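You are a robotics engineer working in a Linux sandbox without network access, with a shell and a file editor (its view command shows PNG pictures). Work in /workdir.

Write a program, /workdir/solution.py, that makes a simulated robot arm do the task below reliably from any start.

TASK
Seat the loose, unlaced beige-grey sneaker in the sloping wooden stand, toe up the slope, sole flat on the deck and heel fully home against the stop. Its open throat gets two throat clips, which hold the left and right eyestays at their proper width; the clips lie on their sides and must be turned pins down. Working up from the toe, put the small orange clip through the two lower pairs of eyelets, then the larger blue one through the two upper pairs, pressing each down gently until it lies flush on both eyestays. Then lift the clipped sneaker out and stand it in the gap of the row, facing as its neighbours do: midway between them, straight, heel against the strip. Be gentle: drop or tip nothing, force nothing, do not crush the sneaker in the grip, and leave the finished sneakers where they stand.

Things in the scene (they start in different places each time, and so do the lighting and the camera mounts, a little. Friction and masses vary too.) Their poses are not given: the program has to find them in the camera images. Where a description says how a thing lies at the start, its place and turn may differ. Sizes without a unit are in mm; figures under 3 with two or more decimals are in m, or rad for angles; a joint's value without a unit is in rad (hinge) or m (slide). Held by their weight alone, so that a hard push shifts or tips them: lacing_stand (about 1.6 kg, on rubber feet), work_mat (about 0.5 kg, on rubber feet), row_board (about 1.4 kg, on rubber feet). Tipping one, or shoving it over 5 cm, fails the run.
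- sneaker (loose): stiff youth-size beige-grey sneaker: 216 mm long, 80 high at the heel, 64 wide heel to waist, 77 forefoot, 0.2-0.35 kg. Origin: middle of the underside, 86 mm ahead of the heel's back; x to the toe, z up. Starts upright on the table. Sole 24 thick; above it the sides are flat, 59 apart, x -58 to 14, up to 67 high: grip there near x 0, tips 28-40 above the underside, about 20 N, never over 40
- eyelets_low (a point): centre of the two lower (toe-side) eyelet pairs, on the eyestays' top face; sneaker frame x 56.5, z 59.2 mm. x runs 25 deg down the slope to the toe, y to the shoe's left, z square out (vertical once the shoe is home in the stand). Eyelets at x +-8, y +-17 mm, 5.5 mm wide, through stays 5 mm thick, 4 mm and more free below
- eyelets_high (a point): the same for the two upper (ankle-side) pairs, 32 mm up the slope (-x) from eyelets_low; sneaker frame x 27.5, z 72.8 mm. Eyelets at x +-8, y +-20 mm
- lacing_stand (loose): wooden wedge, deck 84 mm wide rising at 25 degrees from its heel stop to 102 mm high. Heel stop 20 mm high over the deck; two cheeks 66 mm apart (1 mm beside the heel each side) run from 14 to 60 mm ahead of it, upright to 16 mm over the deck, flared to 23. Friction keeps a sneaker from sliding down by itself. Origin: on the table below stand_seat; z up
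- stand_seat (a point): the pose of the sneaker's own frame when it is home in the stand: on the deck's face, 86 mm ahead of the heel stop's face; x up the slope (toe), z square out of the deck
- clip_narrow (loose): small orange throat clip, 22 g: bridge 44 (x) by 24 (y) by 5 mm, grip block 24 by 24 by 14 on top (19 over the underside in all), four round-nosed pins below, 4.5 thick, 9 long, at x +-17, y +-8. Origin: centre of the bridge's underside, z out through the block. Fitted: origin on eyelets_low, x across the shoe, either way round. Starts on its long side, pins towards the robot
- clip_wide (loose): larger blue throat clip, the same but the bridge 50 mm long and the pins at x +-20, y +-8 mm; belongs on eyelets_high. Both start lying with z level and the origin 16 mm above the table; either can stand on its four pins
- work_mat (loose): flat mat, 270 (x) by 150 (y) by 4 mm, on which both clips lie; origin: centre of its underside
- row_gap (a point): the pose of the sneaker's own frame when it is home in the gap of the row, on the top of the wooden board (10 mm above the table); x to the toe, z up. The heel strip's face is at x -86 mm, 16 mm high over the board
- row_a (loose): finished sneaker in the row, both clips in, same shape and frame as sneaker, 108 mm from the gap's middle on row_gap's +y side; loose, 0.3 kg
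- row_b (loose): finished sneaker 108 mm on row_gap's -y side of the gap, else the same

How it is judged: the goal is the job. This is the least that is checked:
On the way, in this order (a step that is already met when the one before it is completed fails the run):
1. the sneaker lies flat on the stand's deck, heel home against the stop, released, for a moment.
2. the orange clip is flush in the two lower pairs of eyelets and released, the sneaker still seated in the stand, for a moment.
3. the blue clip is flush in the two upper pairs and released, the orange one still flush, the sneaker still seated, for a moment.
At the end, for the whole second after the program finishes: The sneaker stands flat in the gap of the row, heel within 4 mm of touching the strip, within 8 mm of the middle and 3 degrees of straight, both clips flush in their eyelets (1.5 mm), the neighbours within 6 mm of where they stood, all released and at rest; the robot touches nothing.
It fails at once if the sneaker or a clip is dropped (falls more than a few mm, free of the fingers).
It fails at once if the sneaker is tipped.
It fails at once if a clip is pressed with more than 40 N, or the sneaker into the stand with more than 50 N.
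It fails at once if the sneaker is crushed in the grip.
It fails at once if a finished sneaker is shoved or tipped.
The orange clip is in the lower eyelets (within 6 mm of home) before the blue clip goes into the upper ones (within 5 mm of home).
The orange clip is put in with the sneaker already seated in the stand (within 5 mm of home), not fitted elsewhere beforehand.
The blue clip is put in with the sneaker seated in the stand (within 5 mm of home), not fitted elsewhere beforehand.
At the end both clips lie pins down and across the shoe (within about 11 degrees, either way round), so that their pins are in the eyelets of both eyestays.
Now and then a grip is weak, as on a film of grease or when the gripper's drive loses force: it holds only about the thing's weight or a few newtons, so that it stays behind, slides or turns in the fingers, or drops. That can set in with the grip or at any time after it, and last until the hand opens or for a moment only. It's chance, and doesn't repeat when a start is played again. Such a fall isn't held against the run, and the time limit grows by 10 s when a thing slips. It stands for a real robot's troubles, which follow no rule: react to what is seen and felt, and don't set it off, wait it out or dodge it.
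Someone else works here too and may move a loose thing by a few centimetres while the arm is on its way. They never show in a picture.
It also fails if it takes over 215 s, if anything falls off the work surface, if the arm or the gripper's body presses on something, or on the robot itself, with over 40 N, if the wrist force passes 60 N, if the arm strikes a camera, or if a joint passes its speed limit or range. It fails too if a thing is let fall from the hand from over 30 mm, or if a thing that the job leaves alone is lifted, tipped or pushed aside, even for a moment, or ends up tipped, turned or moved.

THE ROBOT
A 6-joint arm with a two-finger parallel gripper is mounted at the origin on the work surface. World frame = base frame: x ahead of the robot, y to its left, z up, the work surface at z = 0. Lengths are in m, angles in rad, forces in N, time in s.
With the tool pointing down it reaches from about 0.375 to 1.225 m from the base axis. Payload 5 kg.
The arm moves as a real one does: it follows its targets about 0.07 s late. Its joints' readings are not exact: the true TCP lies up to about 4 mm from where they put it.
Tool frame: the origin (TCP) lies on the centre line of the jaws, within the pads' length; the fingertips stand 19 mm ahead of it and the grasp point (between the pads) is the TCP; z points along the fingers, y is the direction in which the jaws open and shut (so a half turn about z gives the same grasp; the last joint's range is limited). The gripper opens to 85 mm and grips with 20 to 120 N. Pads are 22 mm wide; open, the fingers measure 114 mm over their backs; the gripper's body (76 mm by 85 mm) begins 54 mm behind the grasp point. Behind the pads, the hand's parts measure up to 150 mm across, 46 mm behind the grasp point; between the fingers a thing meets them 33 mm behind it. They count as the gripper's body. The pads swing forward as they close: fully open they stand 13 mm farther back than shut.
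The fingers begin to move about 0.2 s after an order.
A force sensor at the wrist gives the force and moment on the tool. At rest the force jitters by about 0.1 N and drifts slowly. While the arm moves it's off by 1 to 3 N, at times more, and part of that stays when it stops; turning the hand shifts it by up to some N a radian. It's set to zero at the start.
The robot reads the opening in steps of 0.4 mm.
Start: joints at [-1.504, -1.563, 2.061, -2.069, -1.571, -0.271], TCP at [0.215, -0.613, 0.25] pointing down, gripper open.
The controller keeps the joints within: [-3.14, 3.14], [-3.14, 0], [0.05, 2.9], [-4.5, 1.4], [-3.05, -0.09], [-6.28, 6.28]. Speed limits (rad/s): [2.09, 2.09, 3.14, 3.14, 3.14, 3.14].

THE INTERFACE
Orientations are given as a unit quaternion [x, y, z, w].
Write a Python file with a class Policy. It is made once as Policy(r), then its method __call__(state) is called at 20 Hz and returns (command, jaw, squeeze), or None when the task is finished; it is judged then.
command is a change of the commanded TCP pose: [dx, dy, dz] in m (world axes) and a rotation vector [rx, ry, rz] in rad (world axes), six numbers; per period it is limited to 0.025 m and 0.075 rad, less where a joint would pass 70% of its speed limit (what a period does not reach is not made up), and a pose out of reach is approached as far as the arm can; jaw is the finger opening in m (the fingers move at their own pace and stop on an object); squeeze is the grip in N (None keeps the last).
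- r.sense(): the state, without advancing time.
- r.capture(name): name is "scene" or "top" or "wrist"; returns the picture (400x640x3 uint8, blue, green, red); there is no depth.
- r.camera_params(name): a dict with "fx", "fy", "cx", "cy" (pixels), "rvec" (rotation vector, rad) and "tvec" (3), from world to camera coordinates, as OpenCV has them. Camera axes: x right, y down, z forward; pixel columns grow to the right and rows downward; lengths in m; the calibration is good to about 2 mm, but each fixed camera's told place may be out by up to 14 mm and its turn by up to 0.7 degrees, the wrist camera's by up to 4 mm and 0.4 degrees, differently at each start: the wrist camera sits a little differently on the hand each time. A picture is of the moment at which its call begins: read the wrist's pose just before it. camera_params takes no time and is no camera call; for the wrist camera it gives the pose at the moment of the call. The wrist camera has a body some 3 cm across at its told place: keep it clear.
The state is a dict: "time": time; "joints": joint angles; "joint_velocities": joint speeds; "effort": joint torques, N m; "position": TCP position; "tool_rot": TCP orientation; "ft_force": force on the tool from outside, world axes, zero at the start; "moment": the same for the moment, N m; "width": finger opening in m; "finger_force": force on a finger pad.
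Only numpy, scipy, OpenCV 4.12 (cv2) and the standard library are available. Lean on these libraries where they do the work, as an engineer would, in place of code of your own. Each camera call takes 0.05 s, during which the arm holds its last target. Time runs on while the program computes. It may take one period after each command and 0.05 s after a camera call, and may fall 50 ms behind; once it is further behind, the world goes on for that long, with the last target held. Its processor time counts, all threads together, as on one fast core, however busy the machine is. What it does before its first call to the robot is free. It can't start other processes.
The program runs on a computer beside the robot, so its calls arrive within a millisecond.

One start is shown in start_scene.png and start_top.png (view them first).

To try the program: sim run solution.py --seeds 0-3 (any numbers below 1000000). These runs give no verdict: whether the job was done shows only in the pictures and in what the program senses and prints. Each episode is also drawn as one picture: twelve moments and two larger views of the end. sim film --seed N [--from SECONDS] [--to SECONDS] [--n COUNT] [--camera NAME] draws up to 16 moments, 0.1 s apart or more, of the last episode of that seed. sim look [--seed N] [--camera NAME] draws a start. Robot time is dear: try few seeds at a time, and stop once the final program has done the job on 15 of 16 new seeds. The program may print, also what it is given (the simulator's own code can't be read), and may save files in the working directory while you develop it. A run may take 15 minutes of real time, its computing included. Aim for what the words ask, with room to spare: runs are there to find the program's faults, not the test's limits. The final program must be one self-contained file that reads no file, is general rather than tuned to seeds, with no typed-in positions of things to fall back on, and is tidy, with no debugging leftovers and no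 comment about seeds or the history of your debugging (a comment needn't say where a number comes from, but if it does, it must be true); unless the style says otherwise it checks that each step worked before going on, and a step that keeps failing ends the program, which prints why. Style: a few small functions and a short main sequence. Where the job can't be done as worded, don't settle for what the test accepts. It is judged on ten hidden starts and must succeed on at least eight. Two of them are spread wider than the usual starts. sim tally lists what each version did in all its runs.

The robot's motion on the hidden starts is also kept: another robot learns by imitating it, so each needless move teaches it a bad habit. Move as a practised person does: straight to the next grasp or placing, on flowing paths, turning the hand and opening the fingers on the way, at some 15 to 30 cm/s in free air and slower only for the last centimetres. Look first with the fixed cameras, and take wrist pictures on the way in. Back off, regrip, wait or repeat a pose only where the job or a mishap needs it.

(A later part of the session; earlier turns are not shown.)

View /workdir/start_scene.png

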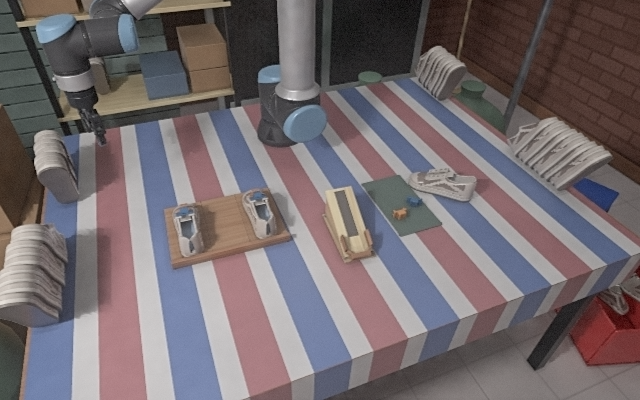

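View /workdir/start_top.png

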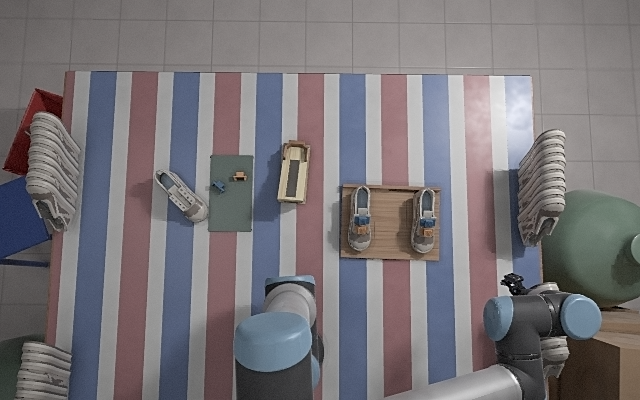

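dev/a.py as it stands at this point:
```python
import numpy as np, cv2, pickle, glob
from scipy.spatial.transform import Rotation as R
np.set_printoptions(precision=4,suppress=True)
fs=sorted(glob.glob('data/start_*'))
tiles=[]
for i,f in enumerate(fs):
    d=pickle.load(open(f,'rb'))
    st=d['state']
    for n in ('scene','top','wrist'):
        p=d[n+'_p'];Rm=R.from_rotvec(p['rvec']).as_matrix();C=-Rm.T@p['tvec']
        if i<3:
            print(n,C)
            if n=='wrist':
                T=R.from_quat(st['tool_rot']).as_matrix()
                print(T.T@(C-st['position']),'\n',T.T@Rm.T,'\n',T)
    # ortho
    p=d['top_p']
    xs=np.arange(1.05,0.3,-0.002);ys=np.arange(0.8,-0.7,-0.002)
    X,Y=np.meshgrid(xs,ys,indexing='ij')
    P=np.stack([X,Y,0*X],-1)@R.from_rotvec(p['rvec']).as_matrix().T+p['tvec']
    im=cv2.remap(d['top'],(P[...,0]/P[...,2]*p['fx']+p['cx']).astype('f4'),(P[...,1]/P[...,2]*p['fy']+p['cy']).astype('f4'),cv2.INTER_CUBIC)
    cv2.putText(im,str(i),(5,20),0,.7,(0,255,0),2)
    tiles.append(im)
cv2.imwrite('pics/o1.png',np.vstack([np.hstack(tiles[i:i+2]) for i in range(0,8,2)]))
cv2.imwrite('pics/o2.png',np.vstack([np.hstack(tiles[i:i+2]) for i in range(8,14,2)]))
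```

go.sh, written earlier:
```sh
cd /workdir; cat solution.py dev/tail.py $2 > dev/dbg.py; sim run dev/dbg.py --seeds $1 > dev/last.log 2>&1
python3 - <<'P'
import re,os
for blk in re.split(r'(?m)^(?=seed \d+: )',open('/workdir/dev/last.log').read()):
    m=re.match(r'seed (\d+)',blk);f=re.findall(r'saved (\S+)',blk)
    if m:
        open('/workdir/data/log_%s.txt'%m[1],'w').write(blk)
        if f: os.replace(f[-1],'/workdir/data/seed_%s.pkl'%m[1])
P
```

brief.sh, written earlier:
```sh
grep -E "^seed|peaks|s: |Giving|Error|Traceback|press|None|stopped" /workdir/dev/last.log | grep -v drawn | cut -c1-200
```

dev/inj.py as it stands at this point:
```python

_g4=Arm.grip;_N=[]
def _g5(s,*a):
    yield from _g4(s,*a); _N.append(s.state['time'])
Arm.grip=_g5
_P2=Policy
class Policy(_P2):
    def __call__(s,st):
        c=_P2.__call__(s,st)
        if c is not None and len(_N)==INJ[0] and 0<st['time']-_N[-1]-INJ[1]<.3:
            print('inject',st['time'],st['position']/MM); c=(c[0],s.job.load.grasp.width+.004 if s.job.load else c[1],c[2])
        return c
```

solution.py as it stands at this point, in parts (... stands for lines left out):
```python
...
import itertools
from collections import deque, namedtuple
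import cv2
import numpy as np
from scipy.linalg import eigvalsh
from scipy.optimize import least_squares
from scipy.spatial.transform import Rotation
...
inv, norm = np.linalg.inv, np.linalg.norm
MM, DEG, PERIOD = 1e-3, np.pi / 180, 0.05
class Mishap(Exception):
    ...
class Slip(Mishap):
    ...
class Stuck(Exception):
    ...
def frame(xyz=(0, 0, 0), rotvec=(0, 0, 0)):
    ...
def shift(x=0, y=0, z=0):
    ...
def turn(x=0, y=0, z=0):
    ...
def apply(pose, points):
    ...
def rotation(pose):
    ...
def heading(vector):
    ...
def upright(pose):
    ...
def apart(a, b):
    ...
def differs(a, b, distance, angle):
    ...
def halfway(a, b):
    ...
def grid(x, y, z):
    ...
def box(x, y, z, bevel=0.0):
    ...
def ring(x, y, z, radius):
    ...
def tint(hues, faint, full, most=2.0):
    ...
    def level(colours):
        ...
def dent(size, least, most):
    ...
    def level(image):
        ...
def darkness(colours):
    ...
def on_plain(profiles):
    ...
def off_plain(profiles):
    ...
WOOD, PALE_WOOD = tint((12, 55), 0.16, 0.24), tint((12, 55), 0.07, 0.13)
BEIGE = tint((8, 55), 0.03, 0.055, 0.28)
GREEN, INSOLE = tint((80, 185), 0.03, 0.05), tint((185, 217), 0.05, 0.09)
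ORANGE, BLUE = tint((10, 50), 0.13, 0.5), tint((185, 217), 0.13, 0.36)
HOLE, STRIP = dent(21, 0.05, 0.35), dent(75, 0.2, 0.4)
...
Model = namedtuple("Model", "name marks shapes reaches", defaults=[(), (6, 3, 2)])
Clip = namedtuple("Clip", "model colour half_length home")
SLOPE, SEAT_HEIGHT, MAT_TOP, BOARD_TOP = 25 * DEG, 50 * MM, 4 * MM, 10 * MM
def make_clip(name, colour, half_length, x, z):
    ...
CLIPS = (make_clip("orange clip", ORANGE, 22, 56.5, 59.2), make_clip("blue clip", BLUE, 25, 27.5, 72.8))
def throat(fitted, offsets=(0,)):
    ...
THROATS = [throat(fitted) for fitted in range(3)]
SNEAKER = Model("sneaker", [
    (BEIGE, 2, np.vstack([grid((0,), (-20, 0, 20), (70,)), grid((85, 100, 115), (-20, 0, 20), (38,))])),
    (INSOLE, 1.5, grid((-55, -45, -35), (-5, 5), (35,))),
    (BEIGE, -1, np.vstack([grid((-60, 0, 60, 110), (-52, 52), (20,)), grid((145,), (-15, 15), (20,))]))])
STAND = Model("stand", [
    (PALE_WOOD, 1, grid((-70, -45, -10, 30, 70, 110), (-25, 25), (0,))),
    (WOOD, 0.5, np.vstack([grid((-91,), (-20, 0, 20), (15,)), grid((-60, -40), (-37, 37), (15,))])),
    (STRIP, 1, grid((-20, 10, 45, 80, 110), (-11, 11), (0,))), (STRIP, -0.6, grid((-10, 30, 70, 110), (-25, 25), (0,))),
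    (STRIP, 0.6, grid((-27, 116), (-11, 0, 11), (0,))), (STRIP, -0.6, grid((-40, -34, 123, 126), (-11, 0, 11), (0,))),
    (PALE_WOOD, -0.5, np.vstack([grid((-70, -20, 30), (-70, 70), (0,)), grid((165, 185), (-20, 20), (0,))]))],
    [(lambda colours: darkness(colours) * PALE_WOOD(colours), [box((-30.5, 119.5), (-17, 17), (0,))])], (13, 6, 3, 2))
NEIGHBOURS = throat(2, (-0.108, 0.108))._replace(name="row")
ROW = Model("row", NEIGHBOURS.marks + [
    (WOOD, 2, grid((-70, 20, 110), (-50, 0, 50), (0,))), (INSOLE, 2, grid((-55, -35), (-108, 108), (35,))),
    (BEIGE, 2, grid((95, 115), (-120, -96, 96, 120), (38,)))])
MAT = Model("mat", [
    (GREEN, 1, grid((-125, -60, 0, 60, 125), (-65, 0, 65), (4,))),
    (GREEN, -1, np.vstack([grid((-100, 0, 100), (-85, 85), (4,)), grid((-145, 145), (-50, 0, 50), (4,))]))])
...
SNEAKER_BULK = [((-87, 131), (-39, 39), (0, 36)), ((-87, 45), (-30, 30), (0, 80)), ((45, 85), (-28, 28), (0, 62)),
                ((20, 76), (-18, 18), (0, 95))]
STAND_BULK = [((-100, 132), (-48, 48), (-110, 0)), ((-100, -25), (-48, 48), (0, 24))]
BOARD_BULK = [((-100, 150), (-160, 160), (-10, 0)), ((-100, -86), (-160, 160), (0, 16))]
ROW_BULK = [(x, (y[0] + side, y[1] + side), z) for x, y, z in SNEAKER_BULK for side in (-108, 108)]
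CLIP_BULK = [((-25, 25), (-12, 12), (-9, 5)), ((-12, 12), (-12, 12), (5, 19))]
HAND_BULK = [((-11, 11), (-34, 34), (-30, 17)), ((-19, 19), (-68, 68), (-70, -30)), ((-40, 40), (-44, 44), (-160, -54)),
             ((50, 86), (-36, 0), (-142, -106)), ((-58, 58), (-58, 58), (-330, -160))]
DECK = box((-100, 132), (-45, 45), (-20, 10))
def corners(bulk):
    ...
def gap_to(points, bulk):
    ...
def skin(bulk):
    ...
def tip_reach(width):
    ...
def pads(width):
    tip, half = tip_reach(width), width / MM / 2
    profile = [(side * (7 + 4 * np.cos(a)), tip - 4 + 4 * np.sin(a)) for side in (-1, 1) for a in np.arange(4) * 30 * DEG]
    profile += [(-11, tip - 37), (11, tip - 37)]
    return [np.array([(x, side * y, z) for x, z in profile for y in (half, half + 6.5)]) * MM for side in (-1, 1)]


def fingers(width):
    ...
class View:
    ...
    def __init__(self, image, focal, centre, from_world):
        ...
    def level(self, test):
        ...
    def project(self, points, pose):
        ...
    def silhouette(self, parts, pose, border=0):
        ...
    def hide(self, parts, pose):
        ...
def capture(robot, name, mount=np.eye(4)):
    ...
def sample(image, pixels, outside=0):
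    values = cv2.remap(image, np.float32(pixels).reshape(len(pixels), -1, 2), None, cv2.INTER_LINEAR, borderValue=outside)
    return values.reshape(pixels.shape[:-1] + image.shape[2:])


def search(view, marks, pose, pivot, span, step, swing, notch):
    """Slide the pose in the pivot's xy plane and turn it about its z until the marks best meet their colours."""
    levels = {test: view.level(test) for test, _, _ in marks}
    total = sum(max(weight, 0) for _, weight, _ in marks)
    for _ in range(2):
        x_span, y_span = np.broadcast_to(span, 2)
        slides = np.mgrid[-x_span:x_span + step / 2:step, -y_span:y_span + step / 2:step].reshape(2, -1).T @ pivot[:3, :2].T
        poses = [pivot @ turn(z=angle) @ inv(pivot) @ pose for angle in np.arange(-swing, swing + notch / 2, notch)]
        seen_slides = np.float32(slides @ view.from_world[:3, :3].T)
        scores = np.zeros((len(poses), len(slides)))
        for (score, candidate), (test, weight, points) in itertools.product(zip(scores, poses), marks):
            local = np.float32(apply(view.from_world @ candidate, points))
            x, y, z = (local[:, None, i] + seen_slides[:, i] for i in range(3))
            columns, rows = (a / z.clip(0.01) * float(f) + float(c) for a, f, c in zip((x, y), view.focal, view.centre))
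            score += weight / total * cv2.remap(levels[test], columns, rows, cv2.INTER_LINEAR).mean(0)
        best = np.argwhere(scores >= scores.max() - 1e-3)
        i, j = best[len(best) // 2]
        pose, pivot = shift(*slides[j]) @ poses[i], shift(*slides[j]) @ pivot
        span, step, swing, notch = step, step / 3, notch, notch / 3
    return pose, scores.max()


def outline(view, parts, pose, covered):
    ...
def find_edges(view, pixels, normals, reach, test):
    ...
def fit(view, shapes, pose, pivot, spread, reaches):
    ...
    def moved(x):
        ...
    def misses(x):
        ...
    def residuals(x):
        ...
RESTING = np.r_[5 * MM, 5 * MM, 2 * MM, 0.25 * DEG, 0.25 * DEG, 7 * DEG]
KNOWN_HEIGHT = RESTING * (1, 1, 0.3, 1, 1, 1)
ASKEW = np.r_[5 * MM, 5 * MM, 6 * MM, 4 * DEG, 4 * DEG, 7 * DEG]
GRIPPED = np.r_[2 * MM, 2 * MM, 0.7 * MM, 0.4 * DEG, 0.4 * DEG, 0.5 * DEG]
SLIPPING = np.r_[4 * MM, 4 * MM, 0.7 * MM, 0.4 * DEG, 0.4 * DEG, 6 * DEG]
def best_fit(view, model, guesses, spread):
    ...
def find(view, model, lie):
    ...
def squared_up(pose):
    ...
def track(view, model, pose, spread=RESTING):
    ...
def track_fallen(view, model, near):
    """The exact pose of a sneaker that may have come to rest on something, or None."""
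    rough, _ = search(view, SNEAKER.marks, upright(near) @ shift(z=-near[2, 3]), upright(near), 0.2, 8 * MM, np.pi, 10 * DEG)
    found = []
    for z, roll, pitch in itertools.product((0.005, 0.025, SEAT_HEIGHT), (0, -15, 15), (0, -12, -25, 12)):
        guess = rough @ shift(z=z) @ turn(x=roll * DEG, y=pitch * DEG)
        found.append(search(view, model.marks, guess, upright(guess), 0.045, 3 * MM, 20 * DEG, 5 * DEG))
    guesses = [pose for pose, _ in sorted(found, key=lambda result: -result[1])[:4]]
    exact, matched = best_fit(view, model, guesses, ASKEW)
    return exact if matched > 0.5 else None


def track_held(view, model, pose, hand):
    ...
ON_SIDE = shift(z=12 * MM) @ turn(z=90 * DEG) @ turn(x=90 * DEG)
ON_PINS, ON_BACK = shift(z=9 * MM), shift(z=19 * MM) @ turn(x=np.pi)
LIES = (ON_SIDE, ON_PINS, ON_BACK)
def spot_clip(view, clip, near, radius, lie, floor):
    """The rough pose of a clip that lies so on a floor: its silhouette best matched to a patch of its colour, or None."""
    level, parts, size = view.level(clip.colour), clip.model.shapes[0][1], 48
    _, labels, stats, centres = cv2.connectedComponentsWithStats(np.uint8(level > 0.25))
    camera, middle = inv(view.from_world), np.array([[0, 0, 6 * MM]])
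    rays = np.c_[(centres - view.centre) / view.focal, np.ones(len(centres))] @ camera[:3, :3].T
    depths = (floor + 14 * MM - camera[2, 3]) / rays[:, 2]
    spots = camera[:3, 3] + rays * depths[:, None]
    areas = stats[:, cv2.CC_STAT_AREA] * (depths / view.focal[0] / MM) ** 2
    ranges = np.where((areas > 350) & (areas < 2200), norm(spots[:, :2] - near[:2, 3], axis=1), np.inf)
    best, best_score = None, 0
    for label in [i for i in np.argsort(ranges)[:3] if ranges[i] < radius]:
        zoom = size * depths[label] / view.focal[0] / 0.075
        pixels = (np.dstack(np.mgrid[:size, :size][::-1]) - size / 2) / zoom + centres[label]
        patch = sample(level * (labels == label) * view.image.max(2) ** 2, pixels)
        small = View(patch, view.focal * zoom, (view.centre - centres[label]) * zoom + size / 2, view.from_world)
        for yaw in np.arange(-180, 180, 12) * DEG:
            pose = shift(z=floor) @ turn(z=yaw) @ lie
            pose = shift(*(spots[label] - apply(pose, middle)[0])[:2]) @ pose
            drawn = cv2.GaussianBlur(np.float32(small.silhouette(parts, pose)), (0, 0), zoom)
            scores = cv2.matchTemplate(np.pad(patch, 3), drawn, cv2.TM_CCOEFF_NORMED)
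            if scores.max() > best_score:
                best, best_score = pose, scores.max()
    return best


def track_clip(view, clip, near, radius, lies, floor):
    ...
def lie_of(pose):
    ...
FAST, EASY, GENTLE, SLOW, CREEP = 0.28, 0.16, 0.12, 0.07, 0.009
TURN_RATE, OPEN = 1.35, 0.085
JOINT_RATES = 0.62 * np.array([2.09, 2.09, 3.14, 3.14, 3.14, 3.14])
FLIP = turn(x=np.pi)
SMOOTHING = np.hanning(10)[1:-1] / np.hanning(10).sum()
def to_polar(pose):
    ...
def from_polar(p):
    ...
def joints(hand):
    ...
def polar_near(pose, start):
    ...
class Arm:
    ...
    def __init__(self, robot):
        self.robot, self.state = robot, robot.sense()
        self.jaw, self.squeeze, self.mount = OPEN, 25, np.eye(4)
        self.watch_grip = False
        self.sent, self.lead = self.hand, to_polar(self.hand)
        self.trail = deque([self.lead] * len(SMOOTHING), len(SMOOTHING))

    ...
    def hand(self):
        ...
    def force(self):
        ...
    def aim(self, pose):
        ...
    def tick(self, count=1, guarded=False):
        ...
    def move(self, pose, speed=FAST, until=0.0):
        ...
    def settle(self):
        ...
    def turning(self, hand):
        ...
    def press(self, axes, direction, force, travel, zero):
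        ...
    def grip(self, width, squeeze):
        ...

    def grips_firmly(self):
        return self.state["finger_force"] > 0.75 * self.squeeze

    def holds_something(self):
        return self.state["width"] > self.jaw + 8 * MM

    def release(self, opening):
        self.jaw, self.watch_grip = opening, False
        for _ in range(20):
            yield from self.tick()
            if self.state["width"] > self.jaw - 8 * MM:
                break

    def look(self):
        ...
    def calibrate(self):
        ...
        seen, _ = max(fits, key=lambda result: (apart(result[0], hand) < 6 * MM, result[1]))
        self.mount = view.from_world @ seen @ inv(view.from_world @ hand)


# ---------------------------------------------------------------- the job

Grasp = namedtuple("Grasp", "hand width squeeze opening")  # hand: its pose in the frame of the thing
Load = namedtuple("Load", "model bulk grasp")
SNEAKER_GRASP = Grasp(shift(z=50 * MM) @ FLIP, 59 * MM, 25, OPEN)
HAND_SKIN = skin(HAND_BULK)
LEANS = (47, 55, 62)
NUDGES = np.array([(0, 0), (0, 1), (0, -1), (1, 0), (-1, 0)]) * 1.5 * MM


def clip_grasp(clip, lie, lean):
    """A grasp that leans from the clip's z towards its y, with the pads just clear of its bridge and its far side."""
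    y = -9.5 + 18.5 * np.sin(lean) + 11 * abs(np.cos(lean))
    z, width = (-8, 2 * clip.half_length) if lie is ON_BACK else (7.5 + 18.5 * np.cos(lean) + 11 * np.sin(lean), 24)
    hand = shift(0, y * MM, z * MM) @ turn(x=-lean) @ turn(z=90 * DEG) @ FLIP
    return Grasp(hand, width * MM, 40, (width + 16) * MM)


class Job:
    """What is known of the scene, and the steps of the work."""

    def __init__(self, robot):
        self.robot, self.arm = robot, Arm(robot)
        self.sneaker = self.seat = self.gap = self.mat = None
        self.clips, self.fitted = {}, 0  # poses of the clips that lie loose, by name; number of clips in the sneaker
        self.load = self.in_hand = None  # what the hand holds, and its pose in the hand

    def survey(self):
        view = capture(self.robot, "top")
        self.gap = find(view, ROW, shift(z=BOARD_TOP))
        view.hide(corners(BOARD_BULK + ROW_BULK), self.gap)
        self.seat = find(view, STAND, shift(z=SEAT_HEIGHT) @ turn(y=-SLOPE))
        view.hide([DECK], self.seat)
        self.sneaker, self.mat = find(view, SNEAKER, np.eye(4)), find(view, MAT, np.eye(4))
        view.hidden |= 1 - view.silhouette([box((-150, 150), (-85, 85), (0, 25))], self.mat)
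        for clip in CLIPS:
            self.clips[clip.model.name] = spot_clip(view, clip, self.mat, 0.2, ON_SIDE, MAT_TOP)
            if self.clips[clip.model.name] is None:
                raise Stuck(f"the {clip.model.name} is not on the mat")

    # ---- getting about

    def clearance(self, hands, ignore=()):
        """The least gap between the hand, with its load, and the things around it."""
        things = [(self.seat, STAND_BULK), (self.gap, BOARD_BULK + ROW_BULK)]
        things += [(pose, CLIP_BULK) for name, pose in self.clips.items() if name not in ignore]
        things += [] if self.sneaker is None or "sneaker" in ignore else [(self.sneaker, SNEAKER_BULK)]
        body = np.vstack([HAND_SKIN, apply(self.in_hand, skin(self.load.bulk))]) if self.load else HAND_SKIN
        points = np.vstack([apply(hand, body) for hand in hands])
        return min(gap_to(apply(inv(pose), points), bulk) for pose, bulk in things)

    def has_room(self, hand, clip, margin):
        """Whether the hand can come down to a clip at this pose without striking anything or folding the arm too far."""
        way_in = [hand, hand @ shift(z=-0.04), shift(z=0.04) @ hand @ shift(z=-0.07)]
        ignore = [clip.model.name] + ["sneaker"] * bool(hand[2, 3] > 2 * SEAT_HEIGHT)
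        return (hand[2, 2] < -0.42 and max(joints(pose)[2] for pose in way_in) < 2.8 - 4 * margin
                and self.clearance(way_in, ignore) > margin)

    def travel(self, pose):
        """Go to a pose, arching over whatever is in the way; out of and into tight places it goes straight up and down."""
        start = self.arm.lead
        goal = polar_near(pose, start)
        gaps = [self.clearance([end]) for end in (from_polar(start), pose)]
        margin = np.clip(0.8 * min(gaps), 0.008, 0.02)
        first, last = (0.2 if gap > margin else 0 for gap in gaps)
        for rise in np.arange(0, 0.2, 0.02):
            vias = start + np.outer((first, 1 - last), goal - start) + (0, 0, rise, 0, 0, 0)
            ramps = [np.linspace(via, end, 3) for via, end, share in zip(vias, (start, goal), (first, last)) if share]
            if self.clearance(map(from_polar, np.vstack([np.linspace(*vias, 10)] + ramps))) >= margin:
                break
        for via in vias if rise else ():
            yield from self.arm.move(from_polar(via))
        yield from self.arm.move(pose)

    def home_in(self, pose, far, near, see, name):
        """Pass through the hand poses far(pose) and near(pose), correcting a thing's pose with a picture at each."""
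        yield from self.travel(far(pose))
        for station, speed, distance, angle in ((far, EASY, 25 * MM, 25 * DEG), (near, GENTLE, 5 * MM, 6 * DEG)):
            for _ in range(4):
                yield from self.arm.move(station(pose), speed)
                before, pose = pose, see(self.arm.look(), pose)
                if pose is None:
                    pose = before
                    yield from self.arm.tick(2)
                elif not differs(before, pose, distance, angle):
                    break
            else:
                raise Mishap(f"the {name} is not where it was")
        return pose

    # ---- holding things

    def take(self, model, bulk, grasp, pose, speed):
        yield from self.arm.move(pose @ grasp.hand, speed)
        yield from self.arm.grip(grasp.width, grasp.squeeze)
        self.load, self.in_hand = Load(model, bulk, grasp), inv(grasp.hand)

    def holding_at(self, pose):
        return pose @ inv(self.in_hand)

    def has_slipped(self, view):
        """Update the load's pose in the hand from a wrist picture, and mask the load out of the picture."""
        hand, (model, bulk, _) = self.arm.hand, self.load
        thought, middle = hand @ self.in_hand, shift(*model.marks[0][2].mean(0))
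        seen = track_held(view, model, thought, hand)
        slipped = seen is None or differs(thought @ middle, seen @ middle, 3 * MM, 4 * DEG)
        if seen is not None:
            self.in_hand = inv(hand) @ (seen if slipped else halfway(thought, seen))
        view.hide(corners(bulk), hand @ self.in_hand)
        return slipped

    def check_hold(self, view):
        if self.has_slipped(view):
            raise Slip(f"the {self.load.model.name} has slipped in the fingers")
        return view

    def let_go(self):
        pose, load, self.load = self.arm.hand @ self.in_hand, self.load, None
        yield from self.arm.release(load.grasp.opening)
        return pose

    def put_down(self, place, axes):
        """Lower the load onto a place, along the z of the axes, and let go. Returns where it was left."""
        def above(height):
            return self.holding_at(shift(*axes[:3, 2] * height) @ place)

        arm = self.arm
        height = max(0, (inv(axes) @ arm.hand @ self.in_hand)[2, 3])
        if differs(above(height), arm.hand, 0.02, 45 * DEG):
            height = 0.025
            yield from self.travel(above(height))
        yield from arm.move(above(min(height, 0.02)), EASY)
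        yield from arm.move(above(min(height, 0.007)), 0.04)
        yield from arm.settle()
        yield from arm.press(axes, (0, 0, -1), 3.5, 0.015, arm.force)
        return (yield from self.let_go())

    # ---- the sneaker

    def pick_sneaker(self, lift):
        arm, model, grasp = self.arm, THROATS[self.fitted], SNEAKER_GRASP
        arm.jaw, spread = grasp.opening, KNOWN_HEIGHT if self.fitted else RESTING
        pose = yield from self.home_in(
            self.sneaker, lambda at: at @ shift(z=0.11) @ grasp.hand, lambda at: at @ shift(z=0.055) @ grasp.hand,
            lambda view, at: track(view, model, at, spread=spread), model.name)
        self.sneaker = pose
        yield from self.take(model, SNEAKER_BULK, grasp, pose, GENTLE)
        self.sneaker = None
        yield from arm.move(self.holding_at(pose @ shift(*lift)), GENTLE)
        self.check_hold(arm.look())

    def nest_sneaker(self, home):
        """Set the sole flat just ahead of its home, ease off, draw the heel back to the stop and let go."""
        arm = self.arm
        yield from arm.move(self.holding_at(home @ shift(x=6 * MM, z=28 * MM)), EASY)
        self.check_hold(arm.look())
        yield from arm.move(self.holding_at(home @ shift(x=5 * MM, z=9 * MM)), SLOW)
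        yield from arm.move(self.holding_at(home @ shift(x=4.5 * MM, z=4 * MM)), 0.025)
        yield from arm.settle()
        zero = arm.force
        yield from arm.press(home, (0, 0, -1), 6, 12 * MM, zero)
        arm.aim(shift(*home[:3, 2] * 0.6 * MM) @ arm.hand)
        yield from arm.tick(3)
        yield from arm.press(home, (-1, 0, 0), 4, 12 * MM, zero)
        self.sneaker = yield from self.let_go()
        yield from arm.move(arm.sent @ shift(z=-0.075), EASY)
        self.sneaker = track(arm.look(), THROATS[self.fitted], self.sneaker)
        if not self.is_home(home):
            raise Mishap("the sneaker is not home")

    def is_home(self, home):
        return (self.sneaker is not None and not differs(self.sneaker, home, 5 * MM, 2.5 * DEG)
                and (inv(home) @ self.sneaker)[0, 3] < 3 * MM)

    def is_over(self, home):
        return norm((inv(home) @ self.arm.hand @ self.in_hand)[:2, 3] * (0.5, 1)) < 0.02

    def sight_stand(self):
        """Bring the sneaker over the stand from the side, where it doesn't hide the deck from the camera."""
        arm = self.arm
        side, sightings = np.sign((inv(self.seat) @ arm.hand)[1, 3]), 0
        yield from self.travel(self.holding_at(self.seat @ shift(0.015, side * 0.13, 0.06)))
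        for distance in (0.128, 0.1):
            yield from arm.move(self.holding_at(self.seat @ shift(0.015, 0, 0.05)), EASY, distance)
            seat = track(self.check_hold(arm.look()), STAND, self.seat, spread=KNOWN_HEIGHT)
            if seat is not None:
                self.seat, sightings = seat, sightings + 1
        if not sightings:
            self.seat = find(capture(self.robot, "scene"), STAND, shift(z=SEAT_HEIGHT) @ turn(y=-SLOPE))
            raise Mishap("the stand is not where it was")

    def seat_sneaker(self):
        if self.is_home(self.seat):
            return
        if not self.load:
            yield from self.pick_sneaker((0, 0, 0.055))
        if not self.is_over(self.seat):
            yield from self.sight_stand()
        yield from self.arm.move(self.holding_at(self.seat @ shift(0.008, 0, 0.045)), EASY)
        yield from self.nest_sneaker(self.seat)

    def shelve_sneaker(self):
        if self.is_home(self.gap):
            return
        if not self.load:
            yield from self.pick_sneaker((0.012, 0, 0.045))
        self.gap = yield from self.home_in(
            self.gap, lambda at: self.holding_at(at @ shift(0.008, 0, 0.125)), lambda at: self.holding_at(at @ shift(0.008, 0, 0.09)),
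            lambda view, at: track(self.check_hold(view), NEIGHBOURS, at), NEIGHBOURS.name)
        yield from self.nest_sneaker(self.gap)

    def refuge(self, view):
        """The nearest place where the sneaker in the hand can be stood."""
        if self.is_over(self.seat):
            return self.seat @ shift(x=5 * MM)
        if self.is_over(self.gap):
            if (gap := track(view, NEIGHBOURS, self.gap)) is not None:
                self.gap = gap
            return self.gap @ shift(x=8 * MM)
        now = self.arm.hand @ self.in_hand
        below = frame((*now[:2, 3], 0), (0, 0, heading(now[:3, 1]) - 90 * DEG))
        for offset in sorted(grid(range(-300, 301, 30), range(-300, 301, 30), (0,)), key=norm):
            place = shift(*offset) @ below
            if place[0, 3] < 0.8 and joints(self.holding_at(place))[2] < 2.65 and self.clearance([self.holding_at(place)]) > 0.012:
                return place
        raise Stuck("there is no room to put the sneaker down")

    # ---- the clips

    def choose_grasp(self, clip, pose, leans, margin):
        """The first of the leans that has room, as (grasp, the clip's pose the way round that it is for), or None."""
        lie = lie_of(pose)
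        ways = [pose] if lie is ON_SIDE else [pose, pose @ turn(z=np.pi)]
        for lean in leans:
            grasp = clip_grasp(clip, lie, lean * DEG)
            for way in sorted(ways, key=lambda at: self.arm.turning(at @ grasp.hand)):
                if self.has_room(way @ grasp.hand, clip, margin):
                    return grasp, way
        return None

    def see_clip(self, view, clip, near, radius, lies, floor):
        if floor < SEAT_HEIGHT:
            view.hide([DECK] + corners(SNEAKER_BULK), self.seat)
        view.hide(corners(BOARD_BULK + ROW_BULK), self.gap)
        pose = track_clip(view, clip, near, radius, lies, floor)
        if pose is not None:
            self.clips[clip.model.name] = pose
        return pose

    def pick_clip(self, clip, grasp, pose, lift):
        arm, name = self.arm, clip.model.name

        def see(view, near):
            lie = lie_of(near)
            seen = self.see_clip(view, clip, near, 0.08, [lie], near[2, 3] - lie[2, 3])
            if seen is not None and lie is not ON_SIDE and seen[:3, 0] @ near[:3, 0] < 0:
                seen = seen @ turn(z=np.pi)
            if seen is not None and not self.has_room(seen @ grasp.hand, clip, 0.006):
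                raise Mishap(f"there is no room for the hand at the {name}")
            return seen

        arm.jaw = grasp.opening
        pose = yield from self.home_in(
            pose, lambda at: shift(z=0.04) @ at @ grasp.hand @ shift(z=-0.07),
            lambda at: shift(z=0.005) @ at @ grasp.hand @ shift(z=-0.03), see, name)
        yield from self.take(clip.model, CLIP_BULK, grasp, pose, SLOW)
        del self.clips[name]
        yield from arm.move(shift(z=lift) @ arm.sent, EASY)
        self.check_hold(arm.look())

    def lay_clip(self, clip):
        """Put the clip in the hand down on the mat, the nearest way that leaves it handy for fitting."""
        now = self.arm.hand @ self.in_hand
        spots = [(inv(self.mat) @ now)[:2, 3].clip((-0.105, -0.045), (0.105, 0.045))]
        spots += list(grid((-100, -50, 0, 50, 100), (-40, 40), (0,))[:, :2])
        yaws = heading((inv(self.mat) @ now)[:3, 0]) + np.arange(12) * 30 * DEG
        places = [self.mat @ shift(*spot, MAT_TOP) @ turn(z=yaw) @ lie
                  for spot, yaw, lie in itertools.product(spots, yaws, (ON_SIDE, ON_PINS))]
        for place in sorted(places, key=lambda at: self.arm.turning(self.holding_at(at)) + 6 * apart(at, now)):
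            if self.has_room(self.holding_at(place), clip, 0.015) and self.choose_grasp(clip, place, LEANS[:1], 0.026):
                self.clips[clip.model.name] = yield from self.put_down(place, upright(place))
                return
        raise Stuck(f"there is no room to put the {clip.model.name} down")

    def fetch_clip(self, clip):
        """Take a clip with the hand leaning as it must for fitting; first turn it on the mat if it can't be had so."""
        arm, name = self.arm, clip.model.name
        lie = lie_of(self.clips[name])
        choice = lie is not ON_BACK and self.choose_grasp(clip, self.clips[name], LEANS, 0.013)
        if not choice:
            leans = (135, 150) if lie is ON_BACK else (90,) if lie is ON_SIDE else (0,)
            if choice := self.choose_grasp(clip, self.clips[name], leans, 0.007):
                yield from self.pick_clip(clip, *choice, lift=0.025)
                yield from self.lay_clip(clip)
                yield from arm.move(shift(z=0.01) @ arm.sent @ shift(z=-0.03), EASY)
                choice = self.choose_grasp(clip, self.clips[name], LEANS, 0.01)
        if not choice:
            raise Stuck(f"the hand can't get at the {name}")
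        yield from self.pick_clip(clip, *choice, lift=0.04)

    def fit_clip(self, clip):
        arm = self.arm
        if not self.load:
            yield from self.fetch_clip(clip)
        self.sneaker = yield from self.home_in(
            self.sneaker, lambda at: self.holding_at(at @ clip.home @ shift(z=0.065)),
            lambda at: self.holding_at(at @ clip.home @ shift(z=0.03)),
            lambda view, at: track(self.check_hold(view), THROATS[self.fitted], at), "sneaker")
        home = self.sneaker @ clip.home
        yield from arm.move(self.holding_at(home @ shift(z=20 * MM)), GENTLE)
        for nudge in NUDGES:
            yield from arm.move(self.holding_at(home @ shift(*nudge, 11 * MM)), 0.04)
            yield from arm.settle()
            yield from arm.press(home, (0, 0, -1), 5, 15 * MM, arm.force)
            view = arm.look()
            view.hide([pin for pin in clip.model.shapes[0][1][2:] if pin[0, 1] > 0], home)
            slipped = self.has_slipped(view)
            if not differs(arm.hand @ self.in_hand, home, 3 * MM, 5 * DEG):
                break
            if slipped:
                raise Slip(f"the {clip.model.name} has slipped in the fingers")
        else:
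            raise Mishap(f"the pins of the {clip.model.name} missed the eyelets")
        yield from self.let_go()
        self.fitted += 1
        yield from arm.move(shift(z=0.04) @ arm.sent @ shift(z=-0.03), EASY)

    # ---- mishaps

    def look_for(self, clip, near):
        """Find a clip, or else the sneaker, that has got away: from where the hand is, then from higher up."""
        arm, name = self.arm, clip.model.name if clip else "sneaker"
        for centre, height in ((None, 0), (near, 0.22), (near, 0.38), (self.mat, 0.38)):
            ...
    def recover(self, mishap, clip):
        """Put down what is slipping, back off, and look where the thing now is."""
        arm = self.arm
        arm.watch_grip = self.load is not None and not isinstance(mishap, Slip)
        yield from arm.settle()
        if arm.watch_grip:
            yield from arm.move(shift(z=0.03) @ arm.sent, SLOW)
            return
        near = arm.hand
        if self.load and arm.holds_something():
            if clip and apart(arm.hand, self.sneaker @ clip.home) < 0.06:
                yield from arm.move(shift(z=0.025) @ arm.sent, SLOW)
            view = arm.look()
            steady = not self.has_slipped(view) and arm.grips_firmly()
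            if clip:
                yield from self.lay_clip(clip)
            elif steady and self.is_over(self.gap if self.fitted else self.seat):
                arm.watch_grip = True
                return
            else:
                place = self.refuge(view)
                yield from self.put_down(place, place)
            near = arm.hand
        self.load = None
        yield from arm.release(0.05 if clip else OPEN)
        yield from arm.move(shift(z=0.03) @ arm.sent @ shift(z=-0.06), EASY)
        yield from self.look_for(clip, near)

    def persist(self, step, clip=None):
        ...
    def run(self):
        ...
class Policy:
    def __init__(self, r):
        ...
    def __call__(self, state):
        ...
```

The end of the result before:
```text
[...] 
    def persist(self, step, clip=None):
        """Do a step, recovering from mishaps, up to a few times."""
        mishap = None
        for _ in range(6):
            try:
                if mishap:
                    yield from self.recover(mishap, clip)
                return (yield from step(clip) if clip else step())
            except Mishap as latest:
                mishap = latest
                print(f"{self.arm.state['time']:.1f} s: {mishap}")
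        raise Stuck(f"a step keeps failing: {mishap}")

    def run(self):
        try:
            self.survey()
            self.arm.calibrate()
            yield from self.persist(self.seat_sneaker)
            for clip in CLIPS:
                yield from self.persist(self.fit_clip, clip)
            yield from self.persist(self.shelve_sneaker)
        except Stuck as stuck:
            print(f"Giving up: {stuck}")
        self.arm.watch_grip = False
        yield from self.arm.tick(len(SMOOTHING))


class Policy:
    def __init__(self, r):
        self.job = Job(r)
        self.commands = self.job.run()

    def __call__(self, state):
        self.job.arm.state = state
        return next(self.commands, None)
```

```bash
cd /workdir && python3 - <<'E'
s=open('solution.py').read()
def rep(a,b,n=1):
    global s
    assert s.count(a)==n,(a,s.count(a))
    s=s.replace(a,b)
# opening is remembered by the arm
rep("self.jaw, self.squeeze, self.mount = OPEN, 25, np.eye(4)\n        self.watch_grip = False",
    "self.jaw = self.opening = OPEN\n        self.squeeze, self.watch_grip, self.mount = 25, False, np.eye(4)")
rep('''    def release(self, opening):
        self.jaw, self.watch_grip = opening, False
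''','''    def release(self):
        self.jaw, self.watch_grip = self.opening, False
''')
rep('Load = namedtuple("Load", "model bulk grasp")','Load = namedtuple("Load", "model bulk")')
rep("Load(model, bulk, grasp)","Load(model, bulk)")
rep('''        pose, load, self.load = self.arm.hand @ self.in_hand, self.load, None
        yield from self.arm.release(load.grasp.opening)
''','''        pose, self.load = self.arm.hand @ self.in_hand, None
        yield from self.arm.release()
''')
rep("        arm.jaw, spread = grasp.opening, KNOWN_HEIGHT if self.fitted else RESTING\n",
    "        arm.jaw = arm.opening = grasp.opening\n        spread = KNOWN_HEIGHT if self.fitted else RESTING\n")
rep("        arm.jaw = grasp.opening\n","        arm.jaw = arm.opening = grasp.opening\n")
rep("arm.release(0.05 if clip else OPEN)","arm.release()")
a=s.index("    def has_slipped(");b=s.index("    def let_go(")
s=s[:a]+'''    def holds_steady(self, view):
        """Update the load's pose in the hand from a wrist picture, and mask the load out of the picture.

        Returns whether it has stayed put between the pads, or None if it can't be seen.
        """
        hand, (model, bulk) = self.arm.hand, self.load
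        thought, middle = hand @ self.in_hand, shift(*model.marks[0][2].mean(0))
        seen, steady = track_held(view, model, thought, hand), None
        if seen is not None:
            steady = not differs(thought @ middle, seen @ middle, 3 * MM, 4 * DEG)
            self.in_hand = inv(hand) @ (halfway(thought, seen) if steady else seen)
        view.hide(corners(bulk), hand @ self.in_hand)
        return steady

    def check_hold(self, view):
        if not self.holds_steady(view):
            raise Slip(f"the {self.load.model.name} has slipped in the fingers")
        return view

'''+s[b:]
rep("steady = not self.has_slipped(view) and","steady = self.holds_steady(view) and")
a=s.index("        self.sneaker = yield from self.let_go()");b=s.index("    def is_over(")
s=s[:a]+'''        left = yield from self.let_go()
        yield from arm.move(arm.sent @ shift(z=-0.075), EASY)
        self.sneaker = seen = track(arm.look(), THROATS[self.fitted], left)
        if seen is None or differs(seen, home, 5 * MM, 2.5 * DEG):
            raise Mishap("the sneaker does not stand where it should")
        if (inv(home) @ seen)[0, 3] > 3 * MM or (inv(left) @ seen)[0, 3] > 2 * MM:
            raise Mishap("the heel is not home")

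'''+s[b:]
rep("        if self.is_home(self.seat):\n            return\n","")
rep("        if self.is_home(self.gap):\n            return\n","")
a=s.index("    def fit_clip(");b=s.index("    # ---- mishaps")
s=s[:a]+'''    def press_clip(self, clip, home):
        """Press the clip into the eyelets, trying a little to each side if its pins land on the rims."""
        arm, pins = self.arm, clip.model.shapes[0][1][2:]
        for nudge in NUDGES:
            yield from arm.move(self.holding_at(home @ shift(*nudge, 11 * MM)), 0.04)
            yield from arm.settle()
            yield from arm.press(home, (0, 0, -1), 5, 15 * MM, arm.force)
            view = arm.look()
            view.hide([pin for pin in pins if pin[0, 1] > 0], home)
            steady = self.holds_steady(view)
            if steady is not None and not differs(arm.hand @ self.in_hand, home, 3 * MM, 5 * DEG):
                return
            if not steady:
                raise Slip(f"the {clip.model.name} has slipped in the fingers")
        raise Mishap(f"the pins of the {clip.model.name} missed the eyelets")

    def fit_clip(self, clip):
        def above(height):
            return lambda sneaker: self.holding_at(sneaker @ clip.home @ shift(z=height))

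        arm, model = self.arm, THROATS[self.fitted]
        if not self.load:
            yield from self.fetch_clip(clip)
        self.sneaker = yield from self.home_in(
            self.sneaker, above(0.065), above(0.03), lambda view, at: track(self.check_hold(view), model, at), model.name)
        yield from arm.move(above(0.02)(self.sneaker), GENTLE)
        yield from self.press_clip(clip, self.sneaker @ clip.home)
        yield from self.let_go()
        self.fitted += 1
        yield from arm.move(shift(z=0.04) @ arm.sent @ shift(z=-0.03), EASY)

'''+s[b:]
rep('''            self.sneaker, above(0.065), above(0.03), lambda view, at: track(self.check_hold(view), model, at), model.name)''',
'''            self.sneaker, above(0.065), above(0.03),
            lambda view, at: track(self.check_hold(view), model, at), model.name)''')
rep('''            self.gap, lambda at: self.holding_at(at @ shift(0.008, 0, 0.125)), lambda at: self.holding_at(at @ shift(0.008, 0, 0.09)),
''','''            self.gap, lambda at: self.holding_at(at @ shift(0.008, 0, 0.125)),
            lambda at: self.holding_at(at @ shift(0.008, 0, 0.09)),
''')
rep('''            if place[0, 3] < 0.8 and joints(self.holding_at(place))[2] < 2.65 and self.clearance([self.holding_at(place)]) > 0.012:
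''','''            hand = self.holding_at(place)
            if place[0, 3] < 0.8 and joints(hand)[2] < 2.65 and self.clearance([hand]) > 0.012:
''')
rep("Whether the hand can come down to a clip at this pose without striking anything or folding the arm too far.","Whether the hand can come down to a clip at this pose without striking anything or over-folding the arm.")
rep("Go to a pose, arching over whatever is in the way; out of and into tight places it goes straight up and down.","Go to a pose, arching over whatever is in the way, and straight out of and into tight places.")
rep("The rough pose of a clip that lies so on a floor: its silhouette best matched to a patch of its colour, or None.","The rough pose of a clip that lies so on a floor, from the shape of a patch of its colour, or None.")
rep('''        ignore = [clip.model.name] + ["sneaker"] * bool(hand[2, 3] > 2 * SEAT_HEIGHT)
''','''        on_sneaker = hand[2, 3] > 2 * SEAT_HEIGHT
        ignore = (clip.model.name, "sneaker") if on_sneaker else (clip.model.name,)
''')
rep('''    profile = [(side * (7 + 4 * np.cos(a)), tip - 4 + 4 * np.sin(a)) for side in (-1, 1) for a in np.arange(4) * 30 * DEG]
''','''    angles = np.arange(4) * 30 * DEG
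    profile = [(side * (7 + 4 * np.cos(a)), tip - 4 + 4 * np.sin(a)) for side in (-1, 1) for a in angles]
''')
rep('''    values = cv2.remap(image, np.float32(pixels).reshape(len(pixels), -1, 2), None, cv2.INTER_LINEAR, borderValue=outside)
''','''    table = np.float32(pixels).reshape(len(pixels), -1, 2)
    values = cv2.remap(image, table, None, cv2.INTER_LINEAR, borderValue=outside)
''')
rep('''        slides = np.mgrid[-x_span:x_span + step / 2:step, -y_span:y_span + step / 2:step].reshape(2, -1).T @ pivot[:3, :2].T
''','''        in_plane = np.mgrid[-x_span:x_span + step / 2:step, -y_span:y_span + step / 2:step]
        slides = in_plane.reshape(2, -1).T @ pivot[:3, :2].T
''')
rep('''    rough, _ = search(view, SNEAKER.marks, upright(near) @ shift(z=-near[2, 3]), upright(near), 0.2, 8 * MM, np.pi, 10 * DEG)
''','''    below = shift(*near[:2, 3])
    rough, _ = search(view, SNEAKER.marks, below, below, 0.2, 8 * MM, np.pi, 10 * DEG)
''')
rep('"""Put down what is slipping, back off, and look where the thing now is."""','''"""Put down what is slipping, back off, and look where the thing now is.

        A load that is still held well is only raised a little; a sneaker that has come to rest in the
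        fingers right over its place is kept.
        """''')
open('solution.py','w').write(s)
E
sed -i 's/s.job.load.grasp.width+.004/(.063 if INJ[0] in (1,4) else .028)/' dev/inj.py
awk 'length>120{print FILENAME":"NR": "length}' solution.py; python3 -m pyflakes solution.py; bash dev/go.sh 24-31; bash dev/brief.sh | grep -v "press"
```

```text
seed 24: ran (44.99 s, 0.69 s of it while the program computed)
  peaks (forces smoothed over 0.04 s; joint_speed as a share of its limit): {'wrist_N': 15.61, 'joint_speed': 0.52}; upsets: ['sneaker was moved 35 mm at 4.5 s']
    25.29  see blue clip v16 s0.79 q0.22 None 51ms
seed 25: ran (44.63 s, 0.68 s of it while the program computed)
  peaks (forces smoothed over 0.04 s; joint_speed as a share of its limit): {'wrist_N': 12.2, 'joint_speed': 0.47}
    38.77  track row v24 s0.39 q0.68 None 59ms
seed 26: ran (55.43 s, 0.93 s of it while the program computed)
  peaks (forces smoothed over 0.04 s; joint_speed as a share of its limit): {'wrist_N': 24.4, 'joint_speed': 0.57}
    7.3 s: the grip has given way
seed 27: ran (54.1 s, 0.7 s of it while the program computed)
  peaks (forces smoothed over 0.04 s; joint_speed as a share of its limit): {'wrist_N': 21.85, 'joint_speed': 0.56}; upsets: ['sneaker was moved 32 mm at 4.6 s']
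seed 28: ran (44.21 s, 0.66 s of it while the program computed)
  peaks (forces smoothed over 0.04 s; joint_speed as a share of its limit): {'wrist_N': 12.36, 'joint_speed': 0.52}
seed 29: ran (50.58 s, 0.73 s of it while the program computed)
  peaks (forces smoothed over 0.04 s; joint_speed as a share of its limit): {'wrist_N': 11.27, 'joint_speed': 0.49}
    17.2 s: the grip has given way
    21.25  see orange clip v13 s0.80 q0.00 None 3ms
seed 30: ran (51.17 s, 0.87 s of it while the program computed)
  peaks (forces smoothed over 0.04 s; joint_speed as a share of its limit): {'wrist_N': 11.88, 'joint_speed': 0.47}
    37.1 s: the grip has given way
    45.27  track row v29 s0.56 q0.50 None 51ms
seed 31: ran (50.16 s, 0.76 s of it while the program computed)
  peaks (forces smoothed over 0.04 s; joint_speed as a share of its limit): {'wrist_N': 14.32, 'joint_speed': 0.55}; upsets: ['sneaker was moved 18 mm at 5.0 s']
    24.79  see blue clip v15 s0.86 q0.23 None 55ms
    27.0 s: the grip has given way
    31.19  see blue clip v19 s0.86 q0.00 None 3ms
```

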